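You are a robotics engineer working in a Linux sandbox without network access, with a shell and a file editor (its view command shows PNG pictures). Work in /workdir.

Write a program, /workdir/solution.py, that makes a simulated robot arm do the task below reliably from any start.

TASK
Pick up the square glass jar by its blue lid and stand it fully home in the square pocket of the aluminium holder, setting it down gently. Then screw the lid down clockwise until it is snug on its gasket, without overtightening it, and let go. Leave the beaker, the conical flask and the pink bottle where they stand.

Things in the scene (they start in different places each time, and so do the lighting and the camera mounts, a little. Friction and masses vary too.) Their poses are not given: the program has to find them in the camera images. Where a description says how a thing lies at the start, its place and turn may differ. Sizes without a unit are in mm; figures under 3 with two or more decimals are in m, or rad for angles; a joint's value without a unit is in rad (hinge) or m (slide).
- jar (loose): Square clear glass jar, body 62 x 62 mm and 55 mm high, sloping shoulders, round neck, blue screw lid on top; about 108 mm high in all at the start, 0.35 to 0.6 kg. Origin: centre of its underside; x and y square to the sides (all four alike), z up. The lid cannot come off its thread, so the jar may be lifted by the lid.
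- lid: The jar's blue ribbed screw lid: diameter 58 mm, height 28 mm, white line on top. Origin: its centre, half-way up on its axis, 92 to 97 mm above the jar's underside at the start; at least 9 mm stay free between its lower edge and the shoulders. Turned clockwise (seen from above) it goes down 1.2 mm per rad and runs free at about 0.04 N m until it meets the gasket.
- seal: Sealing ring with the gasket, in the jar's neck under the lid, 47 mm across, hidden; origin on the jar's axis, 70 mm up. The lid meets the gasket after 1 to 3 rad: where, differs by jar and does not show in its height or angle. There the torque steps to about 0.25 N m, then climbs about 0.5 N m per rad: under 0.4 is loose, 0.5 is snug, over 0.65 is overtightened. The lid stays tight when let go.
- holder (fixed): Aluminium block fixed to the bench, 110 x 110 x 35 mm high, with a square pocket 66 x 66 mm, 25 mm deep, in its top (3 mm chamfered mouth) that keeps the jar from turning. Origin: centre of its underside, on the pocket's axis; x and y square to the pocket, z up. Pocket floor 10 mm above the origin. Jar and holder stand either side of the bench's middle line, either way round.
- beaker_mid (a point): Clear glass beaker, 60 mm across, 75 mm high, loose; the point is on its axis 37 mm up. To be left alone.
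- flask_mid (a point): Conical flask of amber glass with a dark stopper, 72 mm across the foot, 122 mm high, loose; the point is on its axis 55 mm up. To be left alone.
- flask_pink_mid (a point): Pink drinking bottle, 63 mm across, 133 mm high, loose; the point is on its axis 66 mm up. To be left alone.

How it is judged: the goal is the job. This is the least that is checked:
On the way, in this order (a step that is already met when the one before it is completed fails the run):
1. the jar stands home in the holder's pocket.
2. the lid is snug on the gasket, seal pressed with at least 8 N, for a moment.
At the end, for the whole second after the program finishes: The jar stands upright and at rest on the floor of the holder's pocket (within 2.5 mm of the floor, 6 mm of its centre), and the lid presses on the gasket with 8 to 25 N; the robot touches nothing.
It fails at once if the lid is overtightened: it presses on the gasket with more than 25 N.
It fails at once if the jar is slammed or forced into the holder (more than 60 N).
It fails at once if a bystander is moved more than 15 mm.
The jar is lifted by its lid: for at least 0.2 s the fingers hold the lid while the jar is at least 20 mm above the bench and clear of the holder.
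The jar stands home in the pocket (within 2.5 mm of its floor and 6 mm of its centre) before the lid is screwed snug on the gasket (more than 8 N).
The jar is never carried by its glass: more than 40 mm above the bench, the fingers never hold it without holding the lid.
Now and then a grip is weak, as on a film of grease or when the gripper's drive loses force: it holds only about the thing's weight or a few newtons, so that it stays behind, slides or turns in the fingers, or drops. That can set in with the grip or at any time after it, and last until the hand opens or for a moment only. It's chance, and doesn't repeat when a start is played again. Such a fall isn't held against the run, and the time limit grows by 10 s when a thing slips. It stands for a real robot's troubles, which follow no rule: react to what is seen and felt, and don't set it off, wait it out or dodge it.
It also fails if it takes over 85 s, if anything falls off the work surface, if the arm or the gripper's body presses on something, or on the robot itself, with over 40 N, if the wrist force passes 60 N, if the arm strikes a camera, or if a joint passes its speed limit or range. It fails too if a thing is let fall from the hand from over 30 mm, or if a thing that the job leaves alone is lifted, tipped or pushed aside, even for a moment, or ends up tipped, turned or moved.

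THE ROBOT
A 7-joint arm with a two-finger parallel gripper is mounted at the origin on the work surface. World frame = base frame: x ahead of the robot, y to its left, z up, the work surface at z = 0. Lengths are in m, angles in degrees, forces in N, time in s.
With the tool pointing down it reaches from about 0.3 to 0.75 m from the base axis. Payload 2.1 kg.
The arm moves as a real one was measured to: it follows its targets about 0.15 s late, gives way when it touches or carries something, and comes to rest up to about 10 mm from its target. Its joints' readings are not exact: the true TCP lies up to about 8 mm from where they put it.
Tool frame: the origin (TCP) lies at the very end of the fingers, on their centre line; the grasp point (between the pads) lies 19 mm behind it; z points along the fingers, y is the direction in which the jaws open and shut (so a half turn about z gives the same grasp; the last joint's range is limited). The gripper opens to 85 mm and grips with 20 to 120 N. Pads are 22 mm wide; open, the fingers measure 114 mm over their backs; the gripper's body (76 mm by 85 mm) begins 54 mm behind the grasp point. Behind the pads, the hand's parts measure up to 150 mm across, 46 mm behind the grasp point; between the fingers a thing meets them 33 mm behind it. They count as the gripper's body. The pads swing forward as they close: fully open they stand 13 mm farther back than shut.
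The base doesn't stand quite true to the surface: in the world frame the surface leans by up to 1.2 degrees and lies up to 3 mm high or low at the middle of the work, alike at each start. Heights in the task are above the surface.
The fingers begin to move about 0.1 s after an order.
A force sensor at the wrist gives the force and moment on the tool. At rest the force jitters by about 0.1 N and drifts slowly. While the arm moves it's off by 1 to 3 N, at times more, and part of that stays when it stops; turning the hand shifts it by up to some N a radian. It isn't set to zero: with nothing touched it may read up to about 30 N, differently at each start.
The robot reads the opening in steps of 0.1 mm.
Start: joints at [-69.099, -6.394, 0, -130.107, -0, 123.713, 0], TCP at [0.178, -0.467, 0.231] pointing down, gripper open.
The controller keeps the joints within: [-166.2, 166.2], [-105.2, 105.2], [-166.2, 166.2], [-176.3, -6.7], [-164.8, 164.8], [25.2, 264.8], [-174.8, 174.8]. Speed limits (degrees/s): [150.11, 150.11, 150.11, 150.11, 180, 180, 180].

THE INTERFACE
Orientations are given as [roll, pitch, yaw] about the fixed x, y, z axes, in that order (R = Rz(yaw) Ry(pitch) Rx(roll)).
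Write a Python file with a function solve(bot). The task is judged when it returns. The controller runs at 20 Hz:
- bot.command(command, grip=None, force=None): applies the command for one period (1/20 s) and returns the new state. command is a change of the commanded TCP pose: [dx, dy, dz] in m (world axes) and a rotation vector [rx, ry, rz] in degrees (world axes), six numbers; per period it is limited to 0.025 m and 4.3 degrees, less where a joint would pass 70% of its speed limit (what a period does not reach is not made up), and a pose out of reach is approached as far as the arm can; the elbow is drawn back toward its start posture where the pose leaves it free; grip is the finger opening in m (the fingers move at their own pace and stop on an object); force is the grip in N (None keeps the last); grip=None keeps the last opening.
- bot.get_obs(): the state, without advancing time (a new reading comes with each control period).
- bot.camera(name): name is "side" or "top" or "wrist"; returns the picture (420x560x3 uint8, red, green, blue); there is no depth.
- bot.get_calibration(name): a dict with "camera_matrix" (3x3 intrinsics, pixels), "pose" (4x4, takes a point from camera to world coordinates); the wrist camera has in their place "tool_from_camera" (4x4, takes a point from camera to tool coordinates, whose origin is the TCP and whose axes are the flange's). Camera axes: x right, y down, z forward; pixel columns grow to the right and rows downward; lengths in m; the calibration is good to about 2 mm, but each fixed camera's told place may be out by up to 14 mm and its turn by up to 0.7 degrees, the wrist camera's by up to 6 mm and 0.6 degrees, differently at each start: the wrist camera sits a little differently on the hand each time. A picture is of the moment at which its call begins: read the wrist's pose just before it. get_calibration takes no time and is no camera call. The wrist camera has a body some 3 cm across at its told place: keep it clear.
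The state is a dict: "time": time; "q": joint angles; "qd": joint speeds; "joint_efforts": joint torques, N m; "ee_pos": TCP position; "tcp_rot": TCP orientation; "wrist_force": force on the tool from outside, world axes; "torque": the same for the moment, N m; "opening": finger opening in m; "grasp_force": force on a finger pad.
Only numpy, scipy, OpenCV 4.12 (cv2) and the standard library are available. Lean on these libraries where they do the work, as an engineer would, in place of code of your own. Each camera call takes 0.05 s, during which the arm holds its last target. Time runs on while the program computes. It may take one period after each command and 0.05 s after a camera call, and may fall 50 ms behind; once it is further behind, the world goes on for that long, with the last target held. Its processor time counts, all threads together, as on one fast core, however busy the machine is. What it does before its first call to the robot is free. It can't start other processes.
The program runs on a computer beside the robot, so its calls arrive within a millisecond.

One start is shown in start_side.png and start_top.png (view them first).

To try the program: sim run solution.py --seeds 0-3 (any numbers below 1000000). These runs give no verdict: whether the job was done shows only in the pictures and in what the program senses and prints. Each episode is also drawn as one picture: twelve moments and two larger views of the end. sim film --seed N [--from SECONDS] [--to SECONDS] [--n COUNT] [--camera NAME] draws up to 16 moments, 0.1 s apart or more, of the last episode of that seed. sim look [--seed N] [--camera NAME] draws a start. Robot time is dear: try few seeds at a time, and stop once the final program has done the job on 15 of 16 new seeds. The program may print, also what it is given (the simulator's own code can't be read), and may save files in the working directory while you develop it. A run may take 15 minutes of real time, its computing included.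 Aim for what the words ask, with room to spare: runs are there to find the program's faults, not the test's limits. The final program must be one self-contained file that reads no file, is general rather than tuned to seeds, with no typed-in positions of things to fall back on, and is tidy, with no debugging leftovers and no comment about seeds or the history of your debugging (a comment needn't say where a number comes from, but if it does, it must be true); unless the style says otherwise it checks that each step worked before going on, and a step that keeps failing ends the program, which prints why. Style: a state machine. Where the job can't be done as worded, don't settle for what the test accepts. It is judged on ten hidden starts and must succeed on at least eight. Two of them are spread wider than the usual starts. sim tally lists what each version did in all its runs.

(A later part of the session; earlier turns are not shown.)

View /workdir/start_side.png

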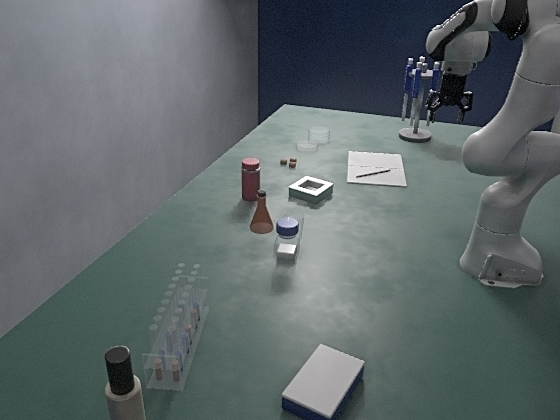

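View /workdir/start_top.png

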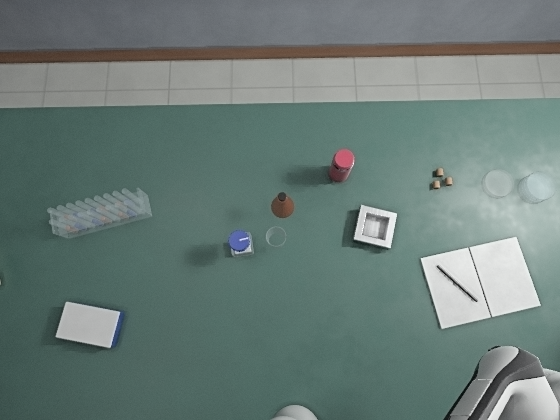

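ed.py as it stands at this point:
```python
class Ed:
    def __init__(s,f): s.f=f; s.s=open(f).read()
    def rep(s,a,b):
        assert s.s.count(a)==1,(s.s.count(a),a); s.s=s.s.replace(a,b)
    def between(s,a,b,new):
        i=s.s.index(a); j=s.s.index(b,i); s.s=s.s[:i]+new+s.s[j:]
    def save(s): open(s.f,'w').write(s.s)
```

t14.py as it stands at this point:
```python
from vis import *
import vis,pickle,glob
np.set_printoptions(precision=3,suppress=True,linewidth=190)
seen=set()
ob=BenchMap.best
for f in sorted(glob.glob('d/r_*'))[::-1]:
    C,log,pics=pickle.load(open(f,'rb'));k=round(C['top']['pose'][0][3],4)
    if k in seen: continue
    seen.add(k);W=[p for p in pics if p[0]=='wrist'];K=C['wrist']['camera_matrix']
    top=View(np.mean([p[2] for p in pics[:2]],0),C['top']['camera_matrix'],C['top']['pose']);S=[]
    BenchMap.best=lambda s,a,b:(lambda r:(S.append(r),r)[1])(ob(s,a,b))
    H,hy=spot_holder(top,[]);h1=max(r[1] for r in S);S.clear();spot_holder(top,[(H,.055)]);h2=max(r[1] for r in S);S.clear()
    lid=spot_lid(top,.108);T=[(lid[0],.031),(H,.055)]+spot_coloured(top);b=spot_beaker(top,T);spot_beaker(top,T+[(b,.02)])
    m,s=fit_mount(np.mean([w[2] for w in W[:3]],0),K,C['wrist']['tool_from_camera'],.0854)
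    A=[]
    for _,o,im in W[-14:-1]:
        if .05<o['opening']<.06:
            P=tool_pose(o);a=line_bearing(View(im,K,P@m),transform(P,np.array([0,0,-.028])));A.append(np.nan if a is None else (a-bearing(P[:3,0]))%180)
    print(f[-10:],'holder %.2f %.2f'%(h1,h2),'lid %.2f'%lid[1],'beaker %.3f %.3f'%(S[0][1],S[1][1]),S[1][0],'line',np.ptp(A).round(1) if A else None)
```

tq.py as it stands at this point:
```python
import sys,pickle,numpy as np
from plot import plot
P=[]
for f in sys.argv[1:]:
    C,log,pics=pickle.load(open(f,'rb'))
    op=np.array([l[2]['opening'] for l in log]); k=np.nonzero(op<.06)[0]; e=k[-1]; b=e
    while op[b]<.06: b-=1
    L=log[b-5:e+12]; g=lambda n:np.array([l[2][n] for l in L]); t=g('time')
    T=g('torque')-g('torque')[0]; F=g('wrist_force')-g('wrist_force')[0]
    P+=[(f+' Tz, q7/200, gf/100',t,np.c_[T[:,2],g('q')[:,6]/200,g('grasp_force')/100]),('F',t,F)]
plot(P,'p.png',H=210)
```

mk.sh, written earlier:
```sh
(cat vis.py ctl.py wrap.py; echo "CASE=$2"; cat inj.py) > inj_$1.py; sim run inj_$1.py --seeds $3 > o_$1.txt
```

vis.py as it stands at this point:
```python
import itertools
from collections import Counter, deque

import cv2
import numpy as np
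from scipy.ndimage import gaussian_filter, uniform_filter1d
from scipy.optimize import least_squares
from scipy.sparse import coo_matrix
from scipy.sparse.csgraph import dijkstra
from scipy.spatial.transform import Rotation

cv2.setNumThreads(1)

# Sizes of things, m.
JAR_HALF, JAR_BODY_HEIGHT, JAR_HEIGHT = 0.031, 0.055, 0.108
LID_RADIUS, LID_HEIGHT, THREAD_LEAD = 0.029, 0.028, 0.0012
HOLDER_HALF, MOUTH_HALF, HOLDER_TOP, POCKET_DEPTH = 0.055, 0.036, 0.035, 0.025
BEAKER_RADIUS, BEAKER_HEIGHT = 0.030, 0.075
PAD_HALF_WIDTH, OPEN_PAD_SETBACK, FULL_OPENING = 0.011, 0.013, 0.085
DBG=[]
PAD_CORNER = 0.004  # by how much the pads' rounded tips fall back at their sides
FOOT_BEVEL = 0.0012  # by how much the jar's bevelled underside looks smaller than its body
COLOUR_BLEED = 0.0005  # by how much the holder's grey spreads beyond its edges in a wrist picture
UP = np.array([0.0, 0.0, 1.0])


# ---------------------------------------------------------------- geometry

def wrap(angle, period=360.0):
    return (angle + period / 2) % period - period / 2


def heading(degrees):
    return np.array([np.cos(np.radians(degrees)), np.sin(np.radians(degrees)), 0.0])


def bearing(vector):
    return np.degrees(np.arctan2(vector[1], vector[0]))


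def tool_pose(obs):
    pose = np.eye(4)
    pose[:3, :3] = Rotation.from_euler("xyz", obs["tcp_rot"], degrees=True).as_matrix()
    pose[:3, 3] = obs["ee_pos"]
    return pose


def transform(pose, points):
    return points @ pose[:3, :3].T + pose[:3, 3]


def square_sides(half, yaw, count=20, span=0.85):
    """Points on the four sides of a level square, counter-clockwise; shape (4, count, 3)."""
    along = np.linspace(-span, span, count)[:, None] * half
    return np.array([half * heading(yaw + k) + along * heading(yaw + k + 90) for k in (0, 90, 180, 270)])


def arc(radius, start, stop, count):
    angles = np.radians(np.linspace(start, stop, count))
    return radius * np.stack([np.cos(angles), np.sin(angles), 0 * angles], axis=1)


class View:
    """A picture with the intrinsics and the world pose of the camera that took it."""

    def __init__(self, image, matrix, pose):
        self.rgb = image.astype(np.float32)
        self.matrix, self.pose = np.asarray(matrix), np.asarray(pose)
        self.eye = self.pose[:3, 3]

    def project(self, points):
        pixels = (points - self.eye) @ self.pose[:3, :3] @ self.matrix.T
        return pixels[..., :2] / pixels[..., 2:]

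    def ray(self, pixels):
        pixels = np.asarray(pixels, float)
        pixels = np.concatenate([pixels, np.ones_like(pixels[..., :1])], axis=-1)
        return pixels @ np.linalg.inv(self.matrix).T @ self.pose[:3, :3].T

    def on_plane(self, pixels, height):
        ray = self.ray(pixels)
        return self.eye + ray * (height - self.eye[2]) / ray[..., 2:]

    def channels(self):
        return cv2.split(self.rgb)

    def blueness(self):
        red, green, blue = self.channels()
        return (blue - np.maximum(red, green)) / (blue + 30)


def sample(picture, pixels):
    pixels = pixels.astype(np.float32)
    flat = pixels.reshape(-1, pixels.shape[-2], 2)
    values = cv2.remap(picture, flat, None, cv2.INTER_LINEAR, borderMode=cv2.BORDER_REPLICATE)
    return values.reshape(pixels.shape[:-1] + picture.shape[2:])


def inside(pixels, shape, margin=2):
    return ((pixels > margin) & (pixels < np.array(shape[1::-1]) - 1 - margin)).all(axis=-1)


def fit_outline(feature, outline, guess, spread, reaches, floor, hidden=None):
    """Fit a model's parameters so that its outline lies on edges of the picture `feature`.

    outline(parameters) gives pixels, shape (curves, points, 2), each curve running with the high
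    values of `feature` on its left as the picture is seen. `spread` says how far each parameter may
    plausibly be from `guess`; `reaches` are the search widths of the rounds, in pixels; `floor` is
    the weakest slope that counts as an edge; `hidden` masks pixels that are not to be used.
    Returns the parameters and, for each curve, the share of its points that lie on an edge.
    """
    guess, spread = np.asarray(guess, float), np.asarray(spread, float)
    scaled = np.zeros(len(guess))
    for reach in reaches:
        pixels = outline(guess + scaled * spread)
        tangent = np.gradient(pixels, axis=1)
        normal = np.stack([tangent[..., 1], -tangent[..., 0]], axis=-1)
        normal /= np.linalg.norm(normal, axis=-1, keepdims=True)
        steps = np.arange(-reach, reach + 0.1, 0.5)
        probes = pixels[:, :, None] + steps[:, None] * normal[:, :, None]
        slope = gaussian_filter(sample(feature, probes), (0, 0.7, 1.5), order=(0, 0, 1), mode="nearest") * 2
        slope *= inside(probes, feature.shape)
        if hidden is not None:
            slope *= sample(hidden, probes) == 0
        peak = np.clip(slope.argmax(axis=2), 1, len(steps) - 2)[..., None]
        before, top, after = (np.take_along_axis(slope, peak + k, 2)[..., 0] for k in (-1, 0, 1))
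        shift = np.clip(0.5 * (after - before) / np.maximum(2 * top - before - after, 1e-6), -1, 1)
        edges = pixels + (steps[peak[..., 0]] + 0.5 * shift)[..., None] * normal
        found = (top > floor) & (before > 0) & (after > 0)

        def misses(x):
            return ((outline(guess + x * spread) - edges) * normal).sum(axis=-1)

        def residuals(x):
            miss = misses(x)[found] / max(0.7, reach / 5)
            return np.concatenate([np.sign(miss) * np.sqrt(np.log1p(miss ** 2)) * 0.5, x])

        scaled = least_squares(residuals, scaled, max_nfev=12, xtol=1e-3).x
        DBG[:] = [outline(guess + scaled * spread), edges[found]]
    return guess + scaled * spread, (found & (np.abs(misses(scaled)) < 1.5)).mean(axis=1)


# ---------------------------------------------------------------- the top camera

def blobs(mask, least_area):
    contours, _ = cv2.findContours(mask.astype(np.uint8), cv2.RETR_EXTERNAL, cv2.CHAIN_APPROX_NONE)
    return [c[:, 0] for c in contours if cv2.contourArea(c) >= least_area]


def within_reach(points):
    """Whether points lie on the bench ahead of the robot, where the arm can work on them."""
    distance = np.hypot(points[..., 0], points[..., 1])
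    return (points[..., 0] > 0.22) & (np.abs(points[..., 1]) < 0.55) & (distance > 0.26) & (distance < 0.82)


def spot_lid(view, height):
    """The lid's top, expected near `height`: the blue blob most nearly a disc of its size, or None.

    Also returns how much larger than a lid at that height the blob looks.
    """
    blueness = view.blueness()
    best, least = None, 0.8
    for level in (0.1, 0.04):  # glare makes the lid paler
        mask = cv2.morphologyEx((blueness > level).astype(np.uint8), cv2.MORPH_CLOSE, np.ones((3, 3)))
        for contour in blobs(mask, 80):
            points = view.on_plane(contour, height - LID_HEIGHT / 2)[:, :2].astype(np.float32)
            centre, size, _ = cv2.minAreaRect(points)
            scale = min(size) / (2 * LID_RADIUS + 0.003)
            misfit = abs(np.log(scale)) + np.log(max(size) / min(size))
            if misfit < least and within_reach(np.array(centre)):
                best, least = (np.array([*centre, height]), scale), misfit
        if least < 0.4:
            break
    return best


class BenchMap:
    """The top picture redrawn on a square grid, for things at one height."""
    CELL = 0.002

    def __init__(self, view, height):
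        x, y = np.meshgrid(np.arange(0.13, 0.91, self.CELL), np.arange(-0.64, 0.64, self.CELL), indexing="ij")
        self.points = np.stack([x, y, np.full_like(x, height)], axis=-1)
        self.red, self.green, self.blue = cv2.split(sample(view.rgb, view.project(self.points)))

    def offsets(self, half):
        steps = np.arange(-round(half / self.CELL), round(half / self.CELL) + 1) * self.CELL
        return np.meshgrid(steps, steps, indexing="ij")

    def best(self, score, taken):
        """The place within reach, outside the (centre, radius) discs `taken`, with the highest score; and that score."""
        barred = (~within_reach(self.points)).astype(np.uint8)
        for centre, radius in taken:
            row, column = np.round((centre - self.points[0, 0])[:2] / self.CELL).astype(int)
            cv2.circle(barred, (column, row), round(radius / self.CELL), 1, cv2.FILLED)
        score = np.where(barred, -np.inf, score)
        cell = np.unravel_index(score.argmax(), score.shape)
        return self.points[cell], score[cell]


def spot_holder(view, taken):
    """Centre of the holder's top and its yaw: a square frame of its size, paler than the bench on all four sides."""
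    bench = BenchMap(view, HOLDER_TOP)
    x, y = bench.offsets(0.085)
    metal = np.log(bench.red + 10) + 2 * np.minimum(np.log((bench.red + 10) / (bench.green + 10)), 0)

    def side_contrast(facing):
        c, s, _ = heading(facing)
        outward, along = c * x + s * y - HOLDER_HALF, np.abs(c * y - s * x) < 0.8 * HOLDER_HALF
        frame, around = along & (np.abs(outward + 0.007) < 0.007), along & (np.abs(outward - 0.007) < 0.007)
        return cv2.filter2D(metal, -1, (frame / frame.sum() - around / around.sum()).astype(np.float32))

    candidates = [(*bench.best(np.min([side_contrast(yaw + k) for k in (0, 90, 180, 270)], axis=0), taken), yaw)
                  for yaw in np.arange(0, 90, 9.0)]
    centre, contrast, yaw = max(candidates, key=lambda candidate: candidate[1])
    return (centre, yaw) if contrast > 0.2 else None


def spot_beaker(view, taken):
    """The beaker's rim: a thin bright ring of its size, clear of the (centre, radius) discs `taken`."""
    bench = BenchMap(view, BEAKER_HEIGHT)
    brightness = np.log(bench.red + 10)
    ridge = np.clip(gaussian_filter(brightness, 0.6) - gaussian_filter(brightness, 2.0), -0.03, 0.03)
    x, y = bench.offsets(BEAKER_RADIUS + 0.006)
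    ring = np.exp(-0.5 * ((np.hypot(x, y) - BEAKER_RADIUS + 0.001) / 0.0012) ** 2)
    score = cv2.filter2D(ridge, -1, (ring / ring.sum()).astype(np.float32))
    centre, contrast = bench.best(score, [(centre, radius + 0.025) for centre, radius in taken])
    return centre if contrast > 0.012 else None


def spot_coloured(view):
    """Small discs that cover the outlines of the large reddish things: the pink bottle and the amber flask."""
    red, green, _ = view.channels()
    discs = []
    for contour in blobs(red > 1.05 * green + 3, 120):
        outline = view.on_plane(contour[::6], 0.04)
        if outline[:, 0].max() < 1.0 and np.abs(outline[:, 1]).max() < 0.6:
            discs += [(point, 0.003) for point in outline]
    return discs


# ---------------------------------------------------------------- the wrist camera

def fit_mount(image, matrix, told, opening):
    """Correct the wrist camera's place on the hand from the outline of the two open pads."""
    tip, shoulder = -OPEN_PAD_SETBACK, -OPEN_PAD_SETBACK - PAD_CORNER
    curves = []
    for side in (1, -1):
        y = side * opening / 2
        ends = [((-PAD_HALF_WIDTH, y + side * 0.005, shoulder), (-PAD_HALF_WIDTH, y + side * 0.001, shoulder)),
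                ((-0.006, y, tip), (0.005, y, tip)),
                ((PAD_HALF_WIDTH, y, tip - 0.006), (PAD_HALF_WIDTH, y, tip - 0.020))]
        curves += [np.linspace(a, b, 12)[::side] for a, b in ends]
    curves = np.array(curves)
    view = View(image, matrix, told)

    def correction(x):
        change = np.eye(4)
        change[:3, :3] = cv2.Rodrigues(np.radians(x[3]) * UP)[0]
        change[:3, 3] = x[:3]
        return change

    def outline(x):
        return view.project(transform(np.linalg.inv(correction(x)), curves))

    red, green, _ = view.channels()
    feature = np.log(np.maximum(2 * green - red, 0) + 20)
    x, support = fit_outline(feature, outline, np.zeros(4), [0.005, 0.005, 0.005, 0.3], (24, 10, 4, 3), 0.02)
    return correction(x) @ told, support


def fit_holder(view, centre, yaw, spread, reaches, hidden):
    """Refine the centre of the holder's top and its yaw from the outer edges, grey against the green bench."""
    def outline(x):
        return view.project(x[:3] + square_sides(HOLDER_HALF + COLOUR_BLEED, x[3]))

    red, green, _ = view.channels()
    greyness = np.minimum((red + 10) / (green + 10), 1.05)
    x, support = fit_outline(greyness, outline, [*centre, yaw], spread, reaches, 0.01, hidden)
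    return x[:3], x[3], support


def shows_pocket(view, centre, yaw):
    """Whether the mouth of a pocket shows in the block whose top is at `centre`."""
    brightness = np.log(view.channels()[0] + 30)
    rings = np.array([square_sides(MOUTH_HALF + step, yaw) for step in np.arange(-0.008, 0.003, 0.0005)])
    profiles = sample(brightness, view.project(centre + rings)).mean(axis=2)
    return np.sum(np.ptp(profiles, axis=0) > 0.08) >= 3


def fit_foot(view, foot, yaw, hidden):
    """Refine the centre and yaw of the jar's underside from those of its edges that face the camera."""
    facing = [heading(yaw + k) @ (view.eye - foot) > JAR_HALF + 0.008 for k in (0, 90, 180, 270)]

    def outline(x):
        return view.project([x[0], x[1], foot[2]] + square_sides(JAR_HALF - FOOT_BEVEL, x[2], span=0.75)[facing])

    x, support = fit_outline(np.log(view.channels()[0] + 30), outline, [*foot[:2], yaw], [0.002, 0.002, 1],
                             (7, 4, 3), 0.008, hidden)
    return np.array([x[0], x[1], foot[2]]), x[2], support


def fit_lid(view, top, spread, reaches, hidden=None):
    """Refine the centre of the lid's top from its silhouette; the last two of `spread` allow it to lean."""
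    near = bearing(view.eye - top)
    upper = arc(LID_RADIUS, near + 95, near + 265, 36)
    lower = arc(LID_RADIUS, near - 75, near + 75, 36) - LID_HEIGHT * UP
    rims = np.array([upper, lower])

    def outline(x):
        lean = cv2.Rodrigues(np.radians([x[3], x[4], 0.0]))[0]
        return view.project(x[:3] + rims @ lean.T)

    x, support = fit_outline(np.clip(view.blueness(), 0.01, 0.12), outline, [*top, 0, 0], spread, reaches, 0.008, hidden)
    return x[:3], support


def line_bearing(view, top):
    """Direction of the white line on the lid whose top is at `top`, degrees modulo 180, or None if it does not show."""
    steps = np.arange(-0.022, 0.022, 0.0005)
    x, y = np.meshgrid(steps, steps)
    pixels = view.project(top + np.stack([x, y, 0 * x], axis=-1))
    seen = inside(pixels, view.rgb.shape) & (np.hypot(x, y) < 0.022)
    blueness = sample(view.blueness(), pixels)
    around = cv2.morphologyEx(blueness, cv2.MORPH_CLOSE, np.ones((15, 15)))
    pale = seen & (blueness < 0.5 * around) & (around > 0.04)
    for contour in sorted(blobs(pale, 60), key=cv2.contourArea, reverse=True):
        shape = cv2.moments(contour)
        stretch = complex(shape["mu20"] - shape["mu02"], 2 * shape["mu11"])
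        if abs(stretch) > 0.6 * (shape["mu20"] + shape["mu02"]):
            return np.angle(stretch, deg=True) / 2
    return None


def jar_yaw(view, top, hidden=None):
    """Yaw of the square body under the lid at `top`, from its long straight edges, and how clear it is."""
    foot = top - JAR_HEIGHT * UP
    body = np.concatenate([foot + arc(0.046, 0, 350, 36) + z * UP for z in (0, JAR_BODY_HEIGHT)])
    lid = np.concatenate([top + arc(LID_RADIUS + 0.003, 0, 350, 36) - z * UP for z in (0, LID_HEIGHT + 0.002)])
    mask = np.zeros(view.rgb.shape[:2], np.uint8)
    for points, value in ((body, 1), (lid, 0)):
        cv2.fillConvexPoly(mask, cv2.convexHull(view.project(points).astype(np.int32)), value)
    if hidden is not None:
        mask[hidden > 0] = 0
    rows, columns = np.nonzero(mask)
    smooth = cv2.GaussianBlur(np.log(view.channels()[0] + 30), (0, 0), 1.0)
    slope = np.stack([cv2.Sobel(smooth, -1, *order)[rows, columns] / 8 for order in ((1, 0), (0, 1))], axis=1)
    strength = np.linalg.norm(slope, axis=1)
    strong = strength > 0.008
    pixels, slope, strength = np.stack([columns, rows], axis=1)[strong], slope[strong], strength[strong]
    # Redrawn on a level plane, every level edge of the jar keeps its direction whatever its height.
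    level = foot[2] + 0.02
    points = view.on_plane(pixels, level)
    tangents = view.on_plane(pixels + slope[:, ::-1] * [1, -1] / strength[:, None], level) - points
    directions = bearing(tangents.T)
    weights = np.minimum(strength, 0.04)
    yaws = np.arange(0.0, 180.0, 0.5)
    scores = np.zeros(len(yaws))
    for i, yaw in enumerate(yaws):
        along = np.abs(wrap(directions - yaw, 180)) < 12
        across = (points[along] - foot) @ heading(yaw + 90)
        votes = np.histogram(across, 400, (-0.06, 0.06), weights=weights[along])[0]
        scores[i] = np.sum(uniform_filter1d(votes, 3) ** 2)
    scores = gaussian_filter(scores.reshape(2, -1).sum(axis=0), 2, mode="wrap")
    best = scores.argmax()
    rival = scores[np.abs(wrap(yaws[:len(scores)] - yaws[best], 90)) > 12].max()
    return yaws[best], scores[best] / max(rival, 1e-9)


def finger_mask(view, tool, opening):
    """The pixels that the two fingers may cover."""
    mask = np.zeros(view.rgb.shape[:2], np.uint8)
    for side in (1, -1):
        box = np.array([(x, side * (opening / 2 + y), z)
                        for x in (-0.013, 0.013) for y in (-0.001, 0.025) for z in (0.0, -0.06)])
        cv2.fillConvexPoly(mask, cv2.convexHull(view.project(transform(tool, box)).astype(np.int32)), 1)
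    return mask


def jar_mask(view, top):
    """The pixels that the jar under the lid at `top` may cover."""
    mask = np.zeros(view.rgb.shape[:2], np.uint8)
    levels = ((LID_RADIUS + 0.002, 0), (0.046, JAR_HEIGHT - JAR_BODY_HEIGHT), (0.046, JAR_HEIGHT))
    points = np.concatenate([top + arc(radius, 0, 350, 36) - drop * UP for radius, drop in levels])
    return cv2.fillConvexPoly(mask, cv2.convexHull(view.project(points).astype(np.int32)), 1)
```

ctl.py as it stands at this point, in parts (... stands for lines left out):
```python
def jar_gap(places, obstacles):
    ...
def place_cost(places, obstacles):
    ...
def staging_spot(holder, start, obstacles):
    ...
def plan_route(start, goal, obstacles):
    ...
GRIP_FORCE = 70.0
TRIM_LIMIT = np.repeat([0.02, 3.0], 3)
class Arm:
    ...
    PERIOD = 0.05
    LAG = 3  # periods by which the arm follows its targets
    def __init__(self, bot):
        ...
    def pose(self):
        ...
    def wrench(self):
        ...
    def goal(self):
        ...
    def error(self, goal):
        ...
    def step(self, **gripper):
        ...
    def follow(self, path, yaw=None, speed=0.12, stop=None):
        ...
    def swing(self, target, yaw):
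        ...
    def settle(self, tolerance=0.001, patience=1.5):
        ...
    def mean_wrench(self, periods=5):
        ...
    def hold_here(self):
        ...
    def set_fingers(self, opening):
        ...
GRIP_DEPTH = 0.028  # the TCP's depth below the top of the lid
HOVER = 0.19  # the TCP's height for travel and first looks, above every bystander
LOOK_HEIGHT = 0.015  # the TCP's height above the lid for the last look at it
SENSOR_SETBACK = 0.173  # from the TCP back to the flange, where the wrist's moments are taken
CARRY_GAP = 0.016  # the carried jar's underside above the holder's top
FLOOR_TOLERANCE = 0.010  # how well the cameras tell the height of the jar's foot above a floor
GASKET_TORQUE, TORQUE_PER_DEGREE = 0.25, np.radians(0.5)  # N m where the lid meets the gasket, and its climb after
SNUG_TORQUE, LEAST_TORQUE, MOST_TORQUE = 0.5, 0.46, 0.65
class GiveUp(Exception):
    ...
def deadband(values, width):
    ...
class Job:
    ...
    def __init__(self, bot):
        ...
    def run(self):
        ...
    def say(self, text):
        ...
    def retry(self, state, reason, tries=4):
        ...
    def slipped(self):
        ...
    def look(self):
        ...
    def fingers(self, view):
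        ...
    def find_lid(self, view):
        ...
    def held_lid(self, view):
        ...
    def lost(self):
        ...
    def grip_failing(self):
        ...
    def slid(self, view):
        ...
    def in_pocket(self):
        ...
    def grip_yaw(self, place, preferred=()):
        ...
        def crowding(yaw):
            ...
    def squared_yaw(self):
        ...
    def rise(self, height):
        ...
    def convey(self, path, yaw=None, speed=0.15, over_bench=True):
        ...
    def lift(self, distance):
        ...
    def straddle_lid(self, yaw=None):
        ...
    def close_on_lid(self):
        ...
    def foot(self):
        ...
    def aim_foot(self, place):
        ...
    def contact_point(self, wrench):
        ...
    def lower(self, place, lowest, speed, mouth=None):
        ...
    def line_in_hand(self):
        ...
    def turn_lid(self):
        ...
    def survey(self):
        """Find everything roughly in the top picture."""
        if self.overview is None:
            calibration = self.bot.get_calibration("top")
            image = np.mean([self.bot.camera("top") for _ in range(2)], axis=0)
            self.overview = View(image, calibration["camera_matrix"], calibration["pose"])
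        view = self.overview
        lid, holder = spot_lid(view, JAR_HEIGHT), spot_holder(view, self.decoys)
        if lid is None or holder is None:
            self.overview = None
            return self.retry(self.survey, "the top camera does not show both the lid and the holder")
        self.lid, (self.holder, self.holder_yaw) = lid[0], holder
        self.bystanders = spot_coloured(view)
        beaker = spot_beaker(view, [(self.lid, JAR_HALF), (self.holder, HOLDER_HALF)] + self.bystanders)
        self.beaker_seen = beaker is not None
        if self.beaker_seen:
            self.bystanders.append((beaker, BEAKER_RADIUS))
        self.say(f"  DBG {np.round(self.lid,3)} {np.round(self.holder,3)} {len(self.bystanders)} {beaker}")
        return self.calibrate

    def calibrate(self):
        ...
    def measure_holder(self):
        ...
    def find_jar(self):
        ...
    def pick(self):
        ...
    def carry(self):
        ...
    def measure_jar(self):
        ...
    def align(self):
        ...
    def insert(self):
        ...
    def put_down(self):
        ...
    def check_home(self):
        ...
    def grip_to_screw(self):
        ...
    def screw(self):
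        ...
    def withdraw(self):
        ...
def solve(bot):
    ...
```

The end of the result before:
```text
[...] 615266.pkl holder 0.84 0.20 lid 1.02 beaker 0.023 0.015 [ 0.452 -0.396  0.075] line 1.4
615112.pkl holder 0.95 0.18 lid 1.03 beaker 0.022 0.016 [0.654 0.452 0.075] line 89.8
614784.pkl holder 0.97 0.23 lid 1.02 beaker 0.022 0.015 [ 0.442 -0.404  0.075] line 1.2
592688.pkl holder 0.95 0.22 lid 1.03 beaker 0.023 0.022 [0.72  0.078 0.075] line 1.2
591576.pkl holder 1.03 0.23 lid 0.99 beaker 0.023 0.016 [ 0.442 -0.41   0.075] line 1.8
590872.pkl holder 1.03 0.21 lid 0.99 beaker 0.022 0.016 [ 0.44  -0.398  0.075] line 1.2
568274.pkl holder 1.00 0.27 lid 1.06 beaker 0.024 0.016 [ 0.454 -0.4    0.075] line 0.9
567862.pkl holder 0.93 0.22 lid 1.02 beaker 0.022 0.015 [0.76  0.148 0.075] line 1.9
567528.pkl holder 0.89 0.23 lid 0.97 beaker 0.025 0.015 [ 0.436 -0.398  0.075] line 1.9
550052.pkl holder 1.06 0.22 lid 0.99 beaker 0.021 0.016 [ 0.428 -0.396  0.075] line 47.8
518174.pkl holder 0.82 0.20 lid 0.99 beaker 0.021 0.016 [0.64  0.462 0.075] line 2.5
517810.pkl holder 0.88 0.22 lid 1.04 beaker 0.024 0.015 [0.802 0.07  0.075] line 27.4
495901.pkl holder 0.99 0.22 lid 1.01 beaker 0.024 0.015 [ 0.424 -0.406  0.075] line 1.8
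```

```bash
cd /workdir; python3 - <<'E'
from ed import Ed
v=Ed('vis.py')
v.between("    score = cv2.filter2D(ridge","    centre, contrast = bench.best(score",'''    sectors = [ring * (np.abs(wrap(bearing((x, y)) - facing)) < 30) for facing in range(0, 360, 60)]
    shares = [cv2.filter2D(ridge, -1, (sector / sector.sum()).astype(np.float32)) for sector in sectors]
    greenish = cv2.blur((bench.red + 10) / (bench.green + 10), (17, 17)) < 0.94
    score = greenish * (np.min(shares, axis=0) + np.mean(shares, axis=0)) / 2
''')
v.rep("a thin bright ring of its size, clear of","a thin bright ring of its size round green bench, clear of")
v.rep("if contrast > 0.2 else","if contrast > 0.3 else")
v.save()
E
python3 t14.py | cut -d' ' -f1,7-14
```

```text
644649.pkl beaker 0.018 0.008 [0.658 0.458 0.075] line 2.0
639272.pkl beaker 0.020 0.011 [0.636 0.51  0.075] line
634380.pkl beaker 0.022 0.008 [0.614 0.54  0.075] line
628937.pkl beaker 0.021 0.011 [0.586 0.54  0.075] line
619130.pkl beaker 0.023 0.010 [0.652 0.452 0.075] line 1.6
618719.pkl beaker 0.021 0.012 [0.646 0.458 0.075] line 1.3
615455.pkl beaker 0.022 0.010 [0.666 0.456 0.075] line 1.2
615266.pkl beaker 0.021 0.010 [0.626 0.51  0.075] line
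615112.pkl beaker 0.018 0.013 [0.654 0.452 0.075] line 89.8
614784.pkl beaker 0.018 0.009 [0.63  0.506 0.075] line
592688.pkl beaker 0.020 0.011 [0.592 0.504 0.075] line 1.2
591576.pkl beaker 0.018 0.009 [0.614 0.5   0.075]
590872.pkl beaker 0.019 0.009 [0.612 0.506 0.075] line 1.2
568274.pkl beaker 0.020 0.011 [0.624 0.512 0.075] line 0.9
567862.pkl beaker 0.018 0.007 [0.618 0.45  0.075] line
567528.pkl beaker 0.024 0.011 [0.598 0.548 0.075] line 1.9
550052.pkl beaker 0.016 0.011 [0.59  0.548 0.075] line
518174.pkl beaker 0.019 0.011 [0.642 0.464 0.075] line 2.5
517810.pkl beaker 0.022 0.010 [0.636 0.5   0.075]
495901.pkl beaker 0.020 0.008 [0.636 0.454 0.075] line 1.8
```

```bash
cd /workdir; python3 - <<'E'
from ed import Ed
v=Ed('vis.py')
v.rep("def spot_beaker(view, taken):","def spot_beaker(view, taken, stretch):")
v.between('''    """The beaker's rim:''',"    bench = BenchMap(view, BEAKER",'''    """The beaker's rim: a thin bright ring of its size round green bench, or None.

    It is sought between the two values of y in `stretch`, clear of the (centre, radius) discs `taken`.
    """
''')
v.rep("    score = greenish * (np","    between = (bench.points[..., 1] > stretch[0]) & (bench.points[..., 1] < stretch[1])\n    score = greenish * between * (np")
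v.save()
c=Ed('ctl.py')
c.rep("        beaker = spot_beaker(view, [(self.lid, JAR_HALF), (self.holder, HOLDER_HALF)] + self.bystanders)","        stretch = np.sort([self.lid[1], self.holder[1]]) + [-0.1, 0.1]\n        beaker = spot_beaker(view, [(self.lid, JAR_HALF), (self.holder, HOLDER_HALF)] + self.bystanders, stretch)")
c.save()
E
sh mk.sh E "('carry',1.2,.04,.0595,1)" 20; sh mk.sh F "('insert',.3,.3,.062,1)" 21;  sh mk.sh G "('none',.3,.3,.062,1); spot_beaker=lambda *a:None" 22; sh mk.sh H "('align',1.15,.3,.062,1)" 23
for k in E F G H; do echo == $k; grep -v "DBG gap\|DBG grip\|DBG line\|DBG mount" o_$k.txt; done
```

```text
== E
seed 20: ran (49.61 s, 0.41 s of it while the program computed)
  peaks (forces smoothed over 0.04 s; joint_speed as a share of its limit): {'wrist_N': 10.87, 'joint_speed': 0.27}
  printed:
      0.0 s  survey
      0.0 s    DBG [0.602 0.049 0.108] [ 0.454 -0.288  0.035] 25 [0.46  0.012 0.075]
      0.0 s  calibrate
      3.4 s  measure_holder
      3.4 s    DBG holder [ 459.2 -277.8   34.1] 38.2 [1. 1. 1. 1.]
      3.4 s  find_jar
      5.2 s    DBG lid [606.9  55.2 111.1] 1 [1.   0.61]
      5.2 s  pick
      6.4 s    DBG lid [606.2  56.7 108.5] 1 [1.   0.64]
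     10.2 s    DBG held [  1.5  -0.2 -27.7] [0.25 0.53]
     11.6 s    DBG held [  1.6  -0.2 -27.4] [0.25 0.56]
     11.6 s  carry
      INJECT 12.7583
     15.7 s  measure_jar
     15.9 s    DBG held [  1.7  -0.5 -14.1] [0.78 0.5 ]
     15.9 s    the jar slipped
     15.9 s  put_down
     18.6 s  find_jar
     20.9 s    DBG lid [ 432.2 -153.4  111.3] 1 [1.   0.75]
     20.9 s  pick
     22.4 s    DBG lid [ 432.5 -151.6  108.7] 1 [1.   0.58]
     26.2 s    DBG held [  1.4  -0.4 -27.5] [0.25 0.56]
     27.6 s    DBG held [  1.5  -0.4 -27.4] [0.25 0.58]
     27.6 s  carry
     27.9 s  measure_jar
     28.2 s    DBG held [  1.2  -0.2 -27.6] [0.25 0.5 ]
     28.2 s    DBG jar yaw 38.0 4.7
     28.2 s    DBG foot [ 0.8 -0.7 -0. ] 37.8 [1. 1.]
     28.2 s  align
     30.0 s    DBG held [  1.5  -0.5 -27.2] [0.28 0.67]
     30.0 s    DBG holder [ 459.6 -276.5   34.1] 38.2 [0.15 0.05 1.   1.  ] foot [ 459.4 -279.6   49.1]
     30.0 s  insert
     34.0 s    DBG landed [  0.8  -0.4 -24.7] (array([-0.52, -0.28,  7.71,  0.  ,  0.28, -0.02]), array([-19.,   9.]))
     34.5 s  check_home
     35.9 s    DBG lid [ 460.8 -276.7  117.1] 1 [1.   0.72]
     35.9 s  grip_to_screw
     39.2 s  screw
     39.7 s    DBG held [  1.4  -0.6 -26.6] [0.28 0.39]
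     43.8 s    DBG step at 108.0
     45.6 s    DBG stop at 133.8
     46.7 s    the lid held 0.57 N m
     46.7 s  withdraw
     48.3 s    DBG lid [ 460.8 -279.4  112.3] 1 [1.   0.78]
    Done: the jar is home and its lid is snug.
    /workdir/d/r_179921667516.pkl
seed 20 drawn, picture: /workdir/pics/film_34_20.png
1 run
== F
seed 21: ran (36.52 s, 0.42 s of it while the program computed)
  peaks (forces smoothed over 0.04 s; joint_speed as a share of its limit): {'wrist_N': 6.81, 'joint_speed': 0.31}
  printed:
      0.0 s  survey
      0.0 s    DBG [ 0.541 -0.265  0.108] [0.466 0.338 0.035] 25 [ 0.474 -0.024  0.075]
      0.0 s  calibrate
      4.5 s  measure_holder
      4.6 s    DBG holder [457.2 320.9  41.8] 58.4 [1. 1. 1. 1.]
      4.6 s  find_jar
      7.0 s    DBG lid [ 530.9 -277.3  107.9] 1 [1.   0.78]
      7.0 s  pick
      8.3 s    DBG lid [ 531.7 -275.7  105.6] 1 [0.97 0.58]
     12.1 s    DBG held [  2.    0.2 -26.7] [0.33 0.53]
     13.7 s    DBG held [  1.9   0.2 -26.8] [0.33 0.39]
     13.7 s  carry
     17.6 s  measure_jar
     17.8 s    DBG held [  1.4  -0.3 -27.3] [0.33 0.39]
     17.8 s    DBG jar yaw 58.5 5.2
     17.8 s    DBG foot [-0.5 -0.8  0. ] 58.3 [1. 1.]
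     17.8 s  align
     19.6 s    DBG held [  2.   -0.1 -26.7] [0.36 0.53]
     19.6 s    DBG holder [456.6 322.4  41.7] 58.5 [0.15 0.15 1.   1.  ] foot [459.5 321.   56.6]
     19.6 s  insert
      INJECT 19.9667
     20.5 s    DBG landed [ 2.9 -0.9 15. ] None
     21.1 s  check_home
     22.3 s    DBG lid [456.2 319.8 123.4] 1 [1.   0.72]
     22.3 s  grip_to_screw
     23.3 s    DBG lid [455.  321.2 121.6] 1 [0.97 0.58]
     26.5 s  screw
     27.0 s    DBG held [  0.8   0.2 -27.6] [0.33 0.36]
     30.9 s    DBG step at 102.0
     32.5 s    DBG stop at 126.2
     33.6 s    the lid held 0.48 N m
     33.6 s  withdraw
     35.2 s    DBG lid [458.8 321.6 119.5] 1 [0.97 0.81]
    Done: the jar is home and its lid is snug.
    /workdir/d/r_179921671971.pkl
seed 21 drawn, picture: /workdir/pics/film_35_21.png
1 run
== G
seed 22: ran (39.91 s, 0.31 s of it while the program computed)
  peaks (forces smoothed over 0.04 s; joint_speed as a share of its limit): {'wrist_N': 14.14, 'joint_speed': 0.35}
  printed:
      0.0 s  survey
      0.0 s    DBG [0.578 0.28  0.108] [ 0.576 -0.198  0.035] 26 None
      0.0 s  calibrate
      3.4 s  measure_holder
      3.5 s    DBG holder [ 584.4 -198.4   33.6] 26.3 [1. 1. 1. 1.]
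      3.5 s  find_jar
      5.5 s    DBG lid [584.7 281.4 115.4] 1 [1.   0.72]
      5.5 s  pick
      6.7 s    DBG lid [583.2 283.6 113.4] 1 [0.97 0.69]
     10.5 s    DBG held [  1.5  -0.3 -27.2] [0.31 0.47]
     11.7 s    DBG held [  1.5  -0.3 -27. ] [0.31 0.47]
     11.7 s  carry
     17.3 s  measure_jar
     17.6 s    DBG held [  1.7  -0.1 -26.7] [0.33 0.44]
     17.6 s    DBG jar yaw 26.5 4.1
     17.6 s    DBG foot [ 0.3 -0.3 -0. ] 26.4 [1. 1.]
     17.6 s  align
     19.4 s    DBG held [  2.   -0.1 -26.7] [0.31 0.5 ]
     19.4 s    DBG holder [ 584.9 -196.4   33.6] 26.3 [0.2  0.15 1.   1.  ] foot [ 586.3 -195.4   49.7]
     19.4 s  insert
     24.7 s    DBG landed [  0.9  -0.1 -23.8] (array([ 0.8 ,  1.07,  7.26,  0.25, -0.07, -0.02]), array([-19.,  -3.]))
     25.2 s  check_home
     26.4 s    DBG lid [ 586.5 -195.7  117.2] 1 [1.   0.67]
     26.4 s  grip_to_screw
     28.2 s  screw
     28.7 s    DBG held [  1.6  -0.2 -27.3] [0.31 0.58]
     34.0 s    DBG step at 153.5
     35.9 s    DBG stop at 181.7
     37.0 s    the lid held 0.52 N m
     37.0 s  withdraw
     38.6 s    DBG lid [ 585.6 -198.2  113.4] 1 [0.97 0.83]
    Done: the jar is home and its lid is snug.
    /workdir/d/r_179921676841.pkl
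seed 22 drawn, picture: /workdir/pics/film_36_22.png
1 run
== H
seed 23: ran (28.33 s, 0.38 s of it while the program computed)
  peaks (forces smoothed over 0.04 s; joint_speed as a share of its limit): {'wrist_N': 6.22, 'joint_speed': 0.38}
  printed:
      0.0 s  survey
      0.0 s    DBG [ 0.564 -0.142  0.108] [0.636 0.272 0.035] 25 [ 0.488 -0.034  0.075]
      0.0 s  calibrate
      5.3 s  measure_holder
      5.4 s    DBG holder [640.9 283.3  40.3] 66.6 [1. 1. 1. 1.]
      5.4 s  find_jar
      7.4 s    DBG lid [ 568.5 -133.9  110.5] 1 [1.   0.75]
      7.4 s  pick
      8.8 s    DBG lid [ 569.6 -131.5  107.1] 1 [0.94 0.61]
     11.2 s    DBG held [ -0.4  -0.4 -28. ] [0.17 0.47]
     12.7 s    DBG held [ -0.3  -0.2 -27.7] [0.17 0.56]
     12.7 s  carry
     16.9 s  measure_jar
     17.1 s    DBG held [ -0.4  -0.1 -28.1] [0.19 0.53]
     17.1 s    DBG jar yaw 66.5 5.3
     17.1 s    DBG foot [-0.9 -0.5 -0. ] 66.7 [1. 1.]
     17.1 s  align
      INJECT 18.2833
     18.9 s    the jar slipped
     18.9 s  put_down
     19.8 s  find_jar
     21.7 s    the lid is not to be seen upright
     21.7 s  find_jar
     23.4 s    the lid is not to be seen upright
     23.4 s  find_jar
     25.2 s    the lid is not to be seen upright
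     25.2 s  find_jar
    Stopped: the lid is not to be seen upright (4 times)
    /workdir/d/r_179921680548.pkl
seed 23 drawn, picture: /workdir/pics/film_37_23.png
1 run
```

```bash
cd /workdir; sim film --seed 23 --from 18.1 --to 19.7 --n 12 --camera wrist; python3 tq.py d/r_179921667516.pkl d/r_179921634380.pkl d/r_179921671971.pkl d/r_179921676841.pkl
```

View /workdir/pics/film_37_23.png

View /workdir/p.png

```text
picture: /workdir/pics/part_1_23.png
```

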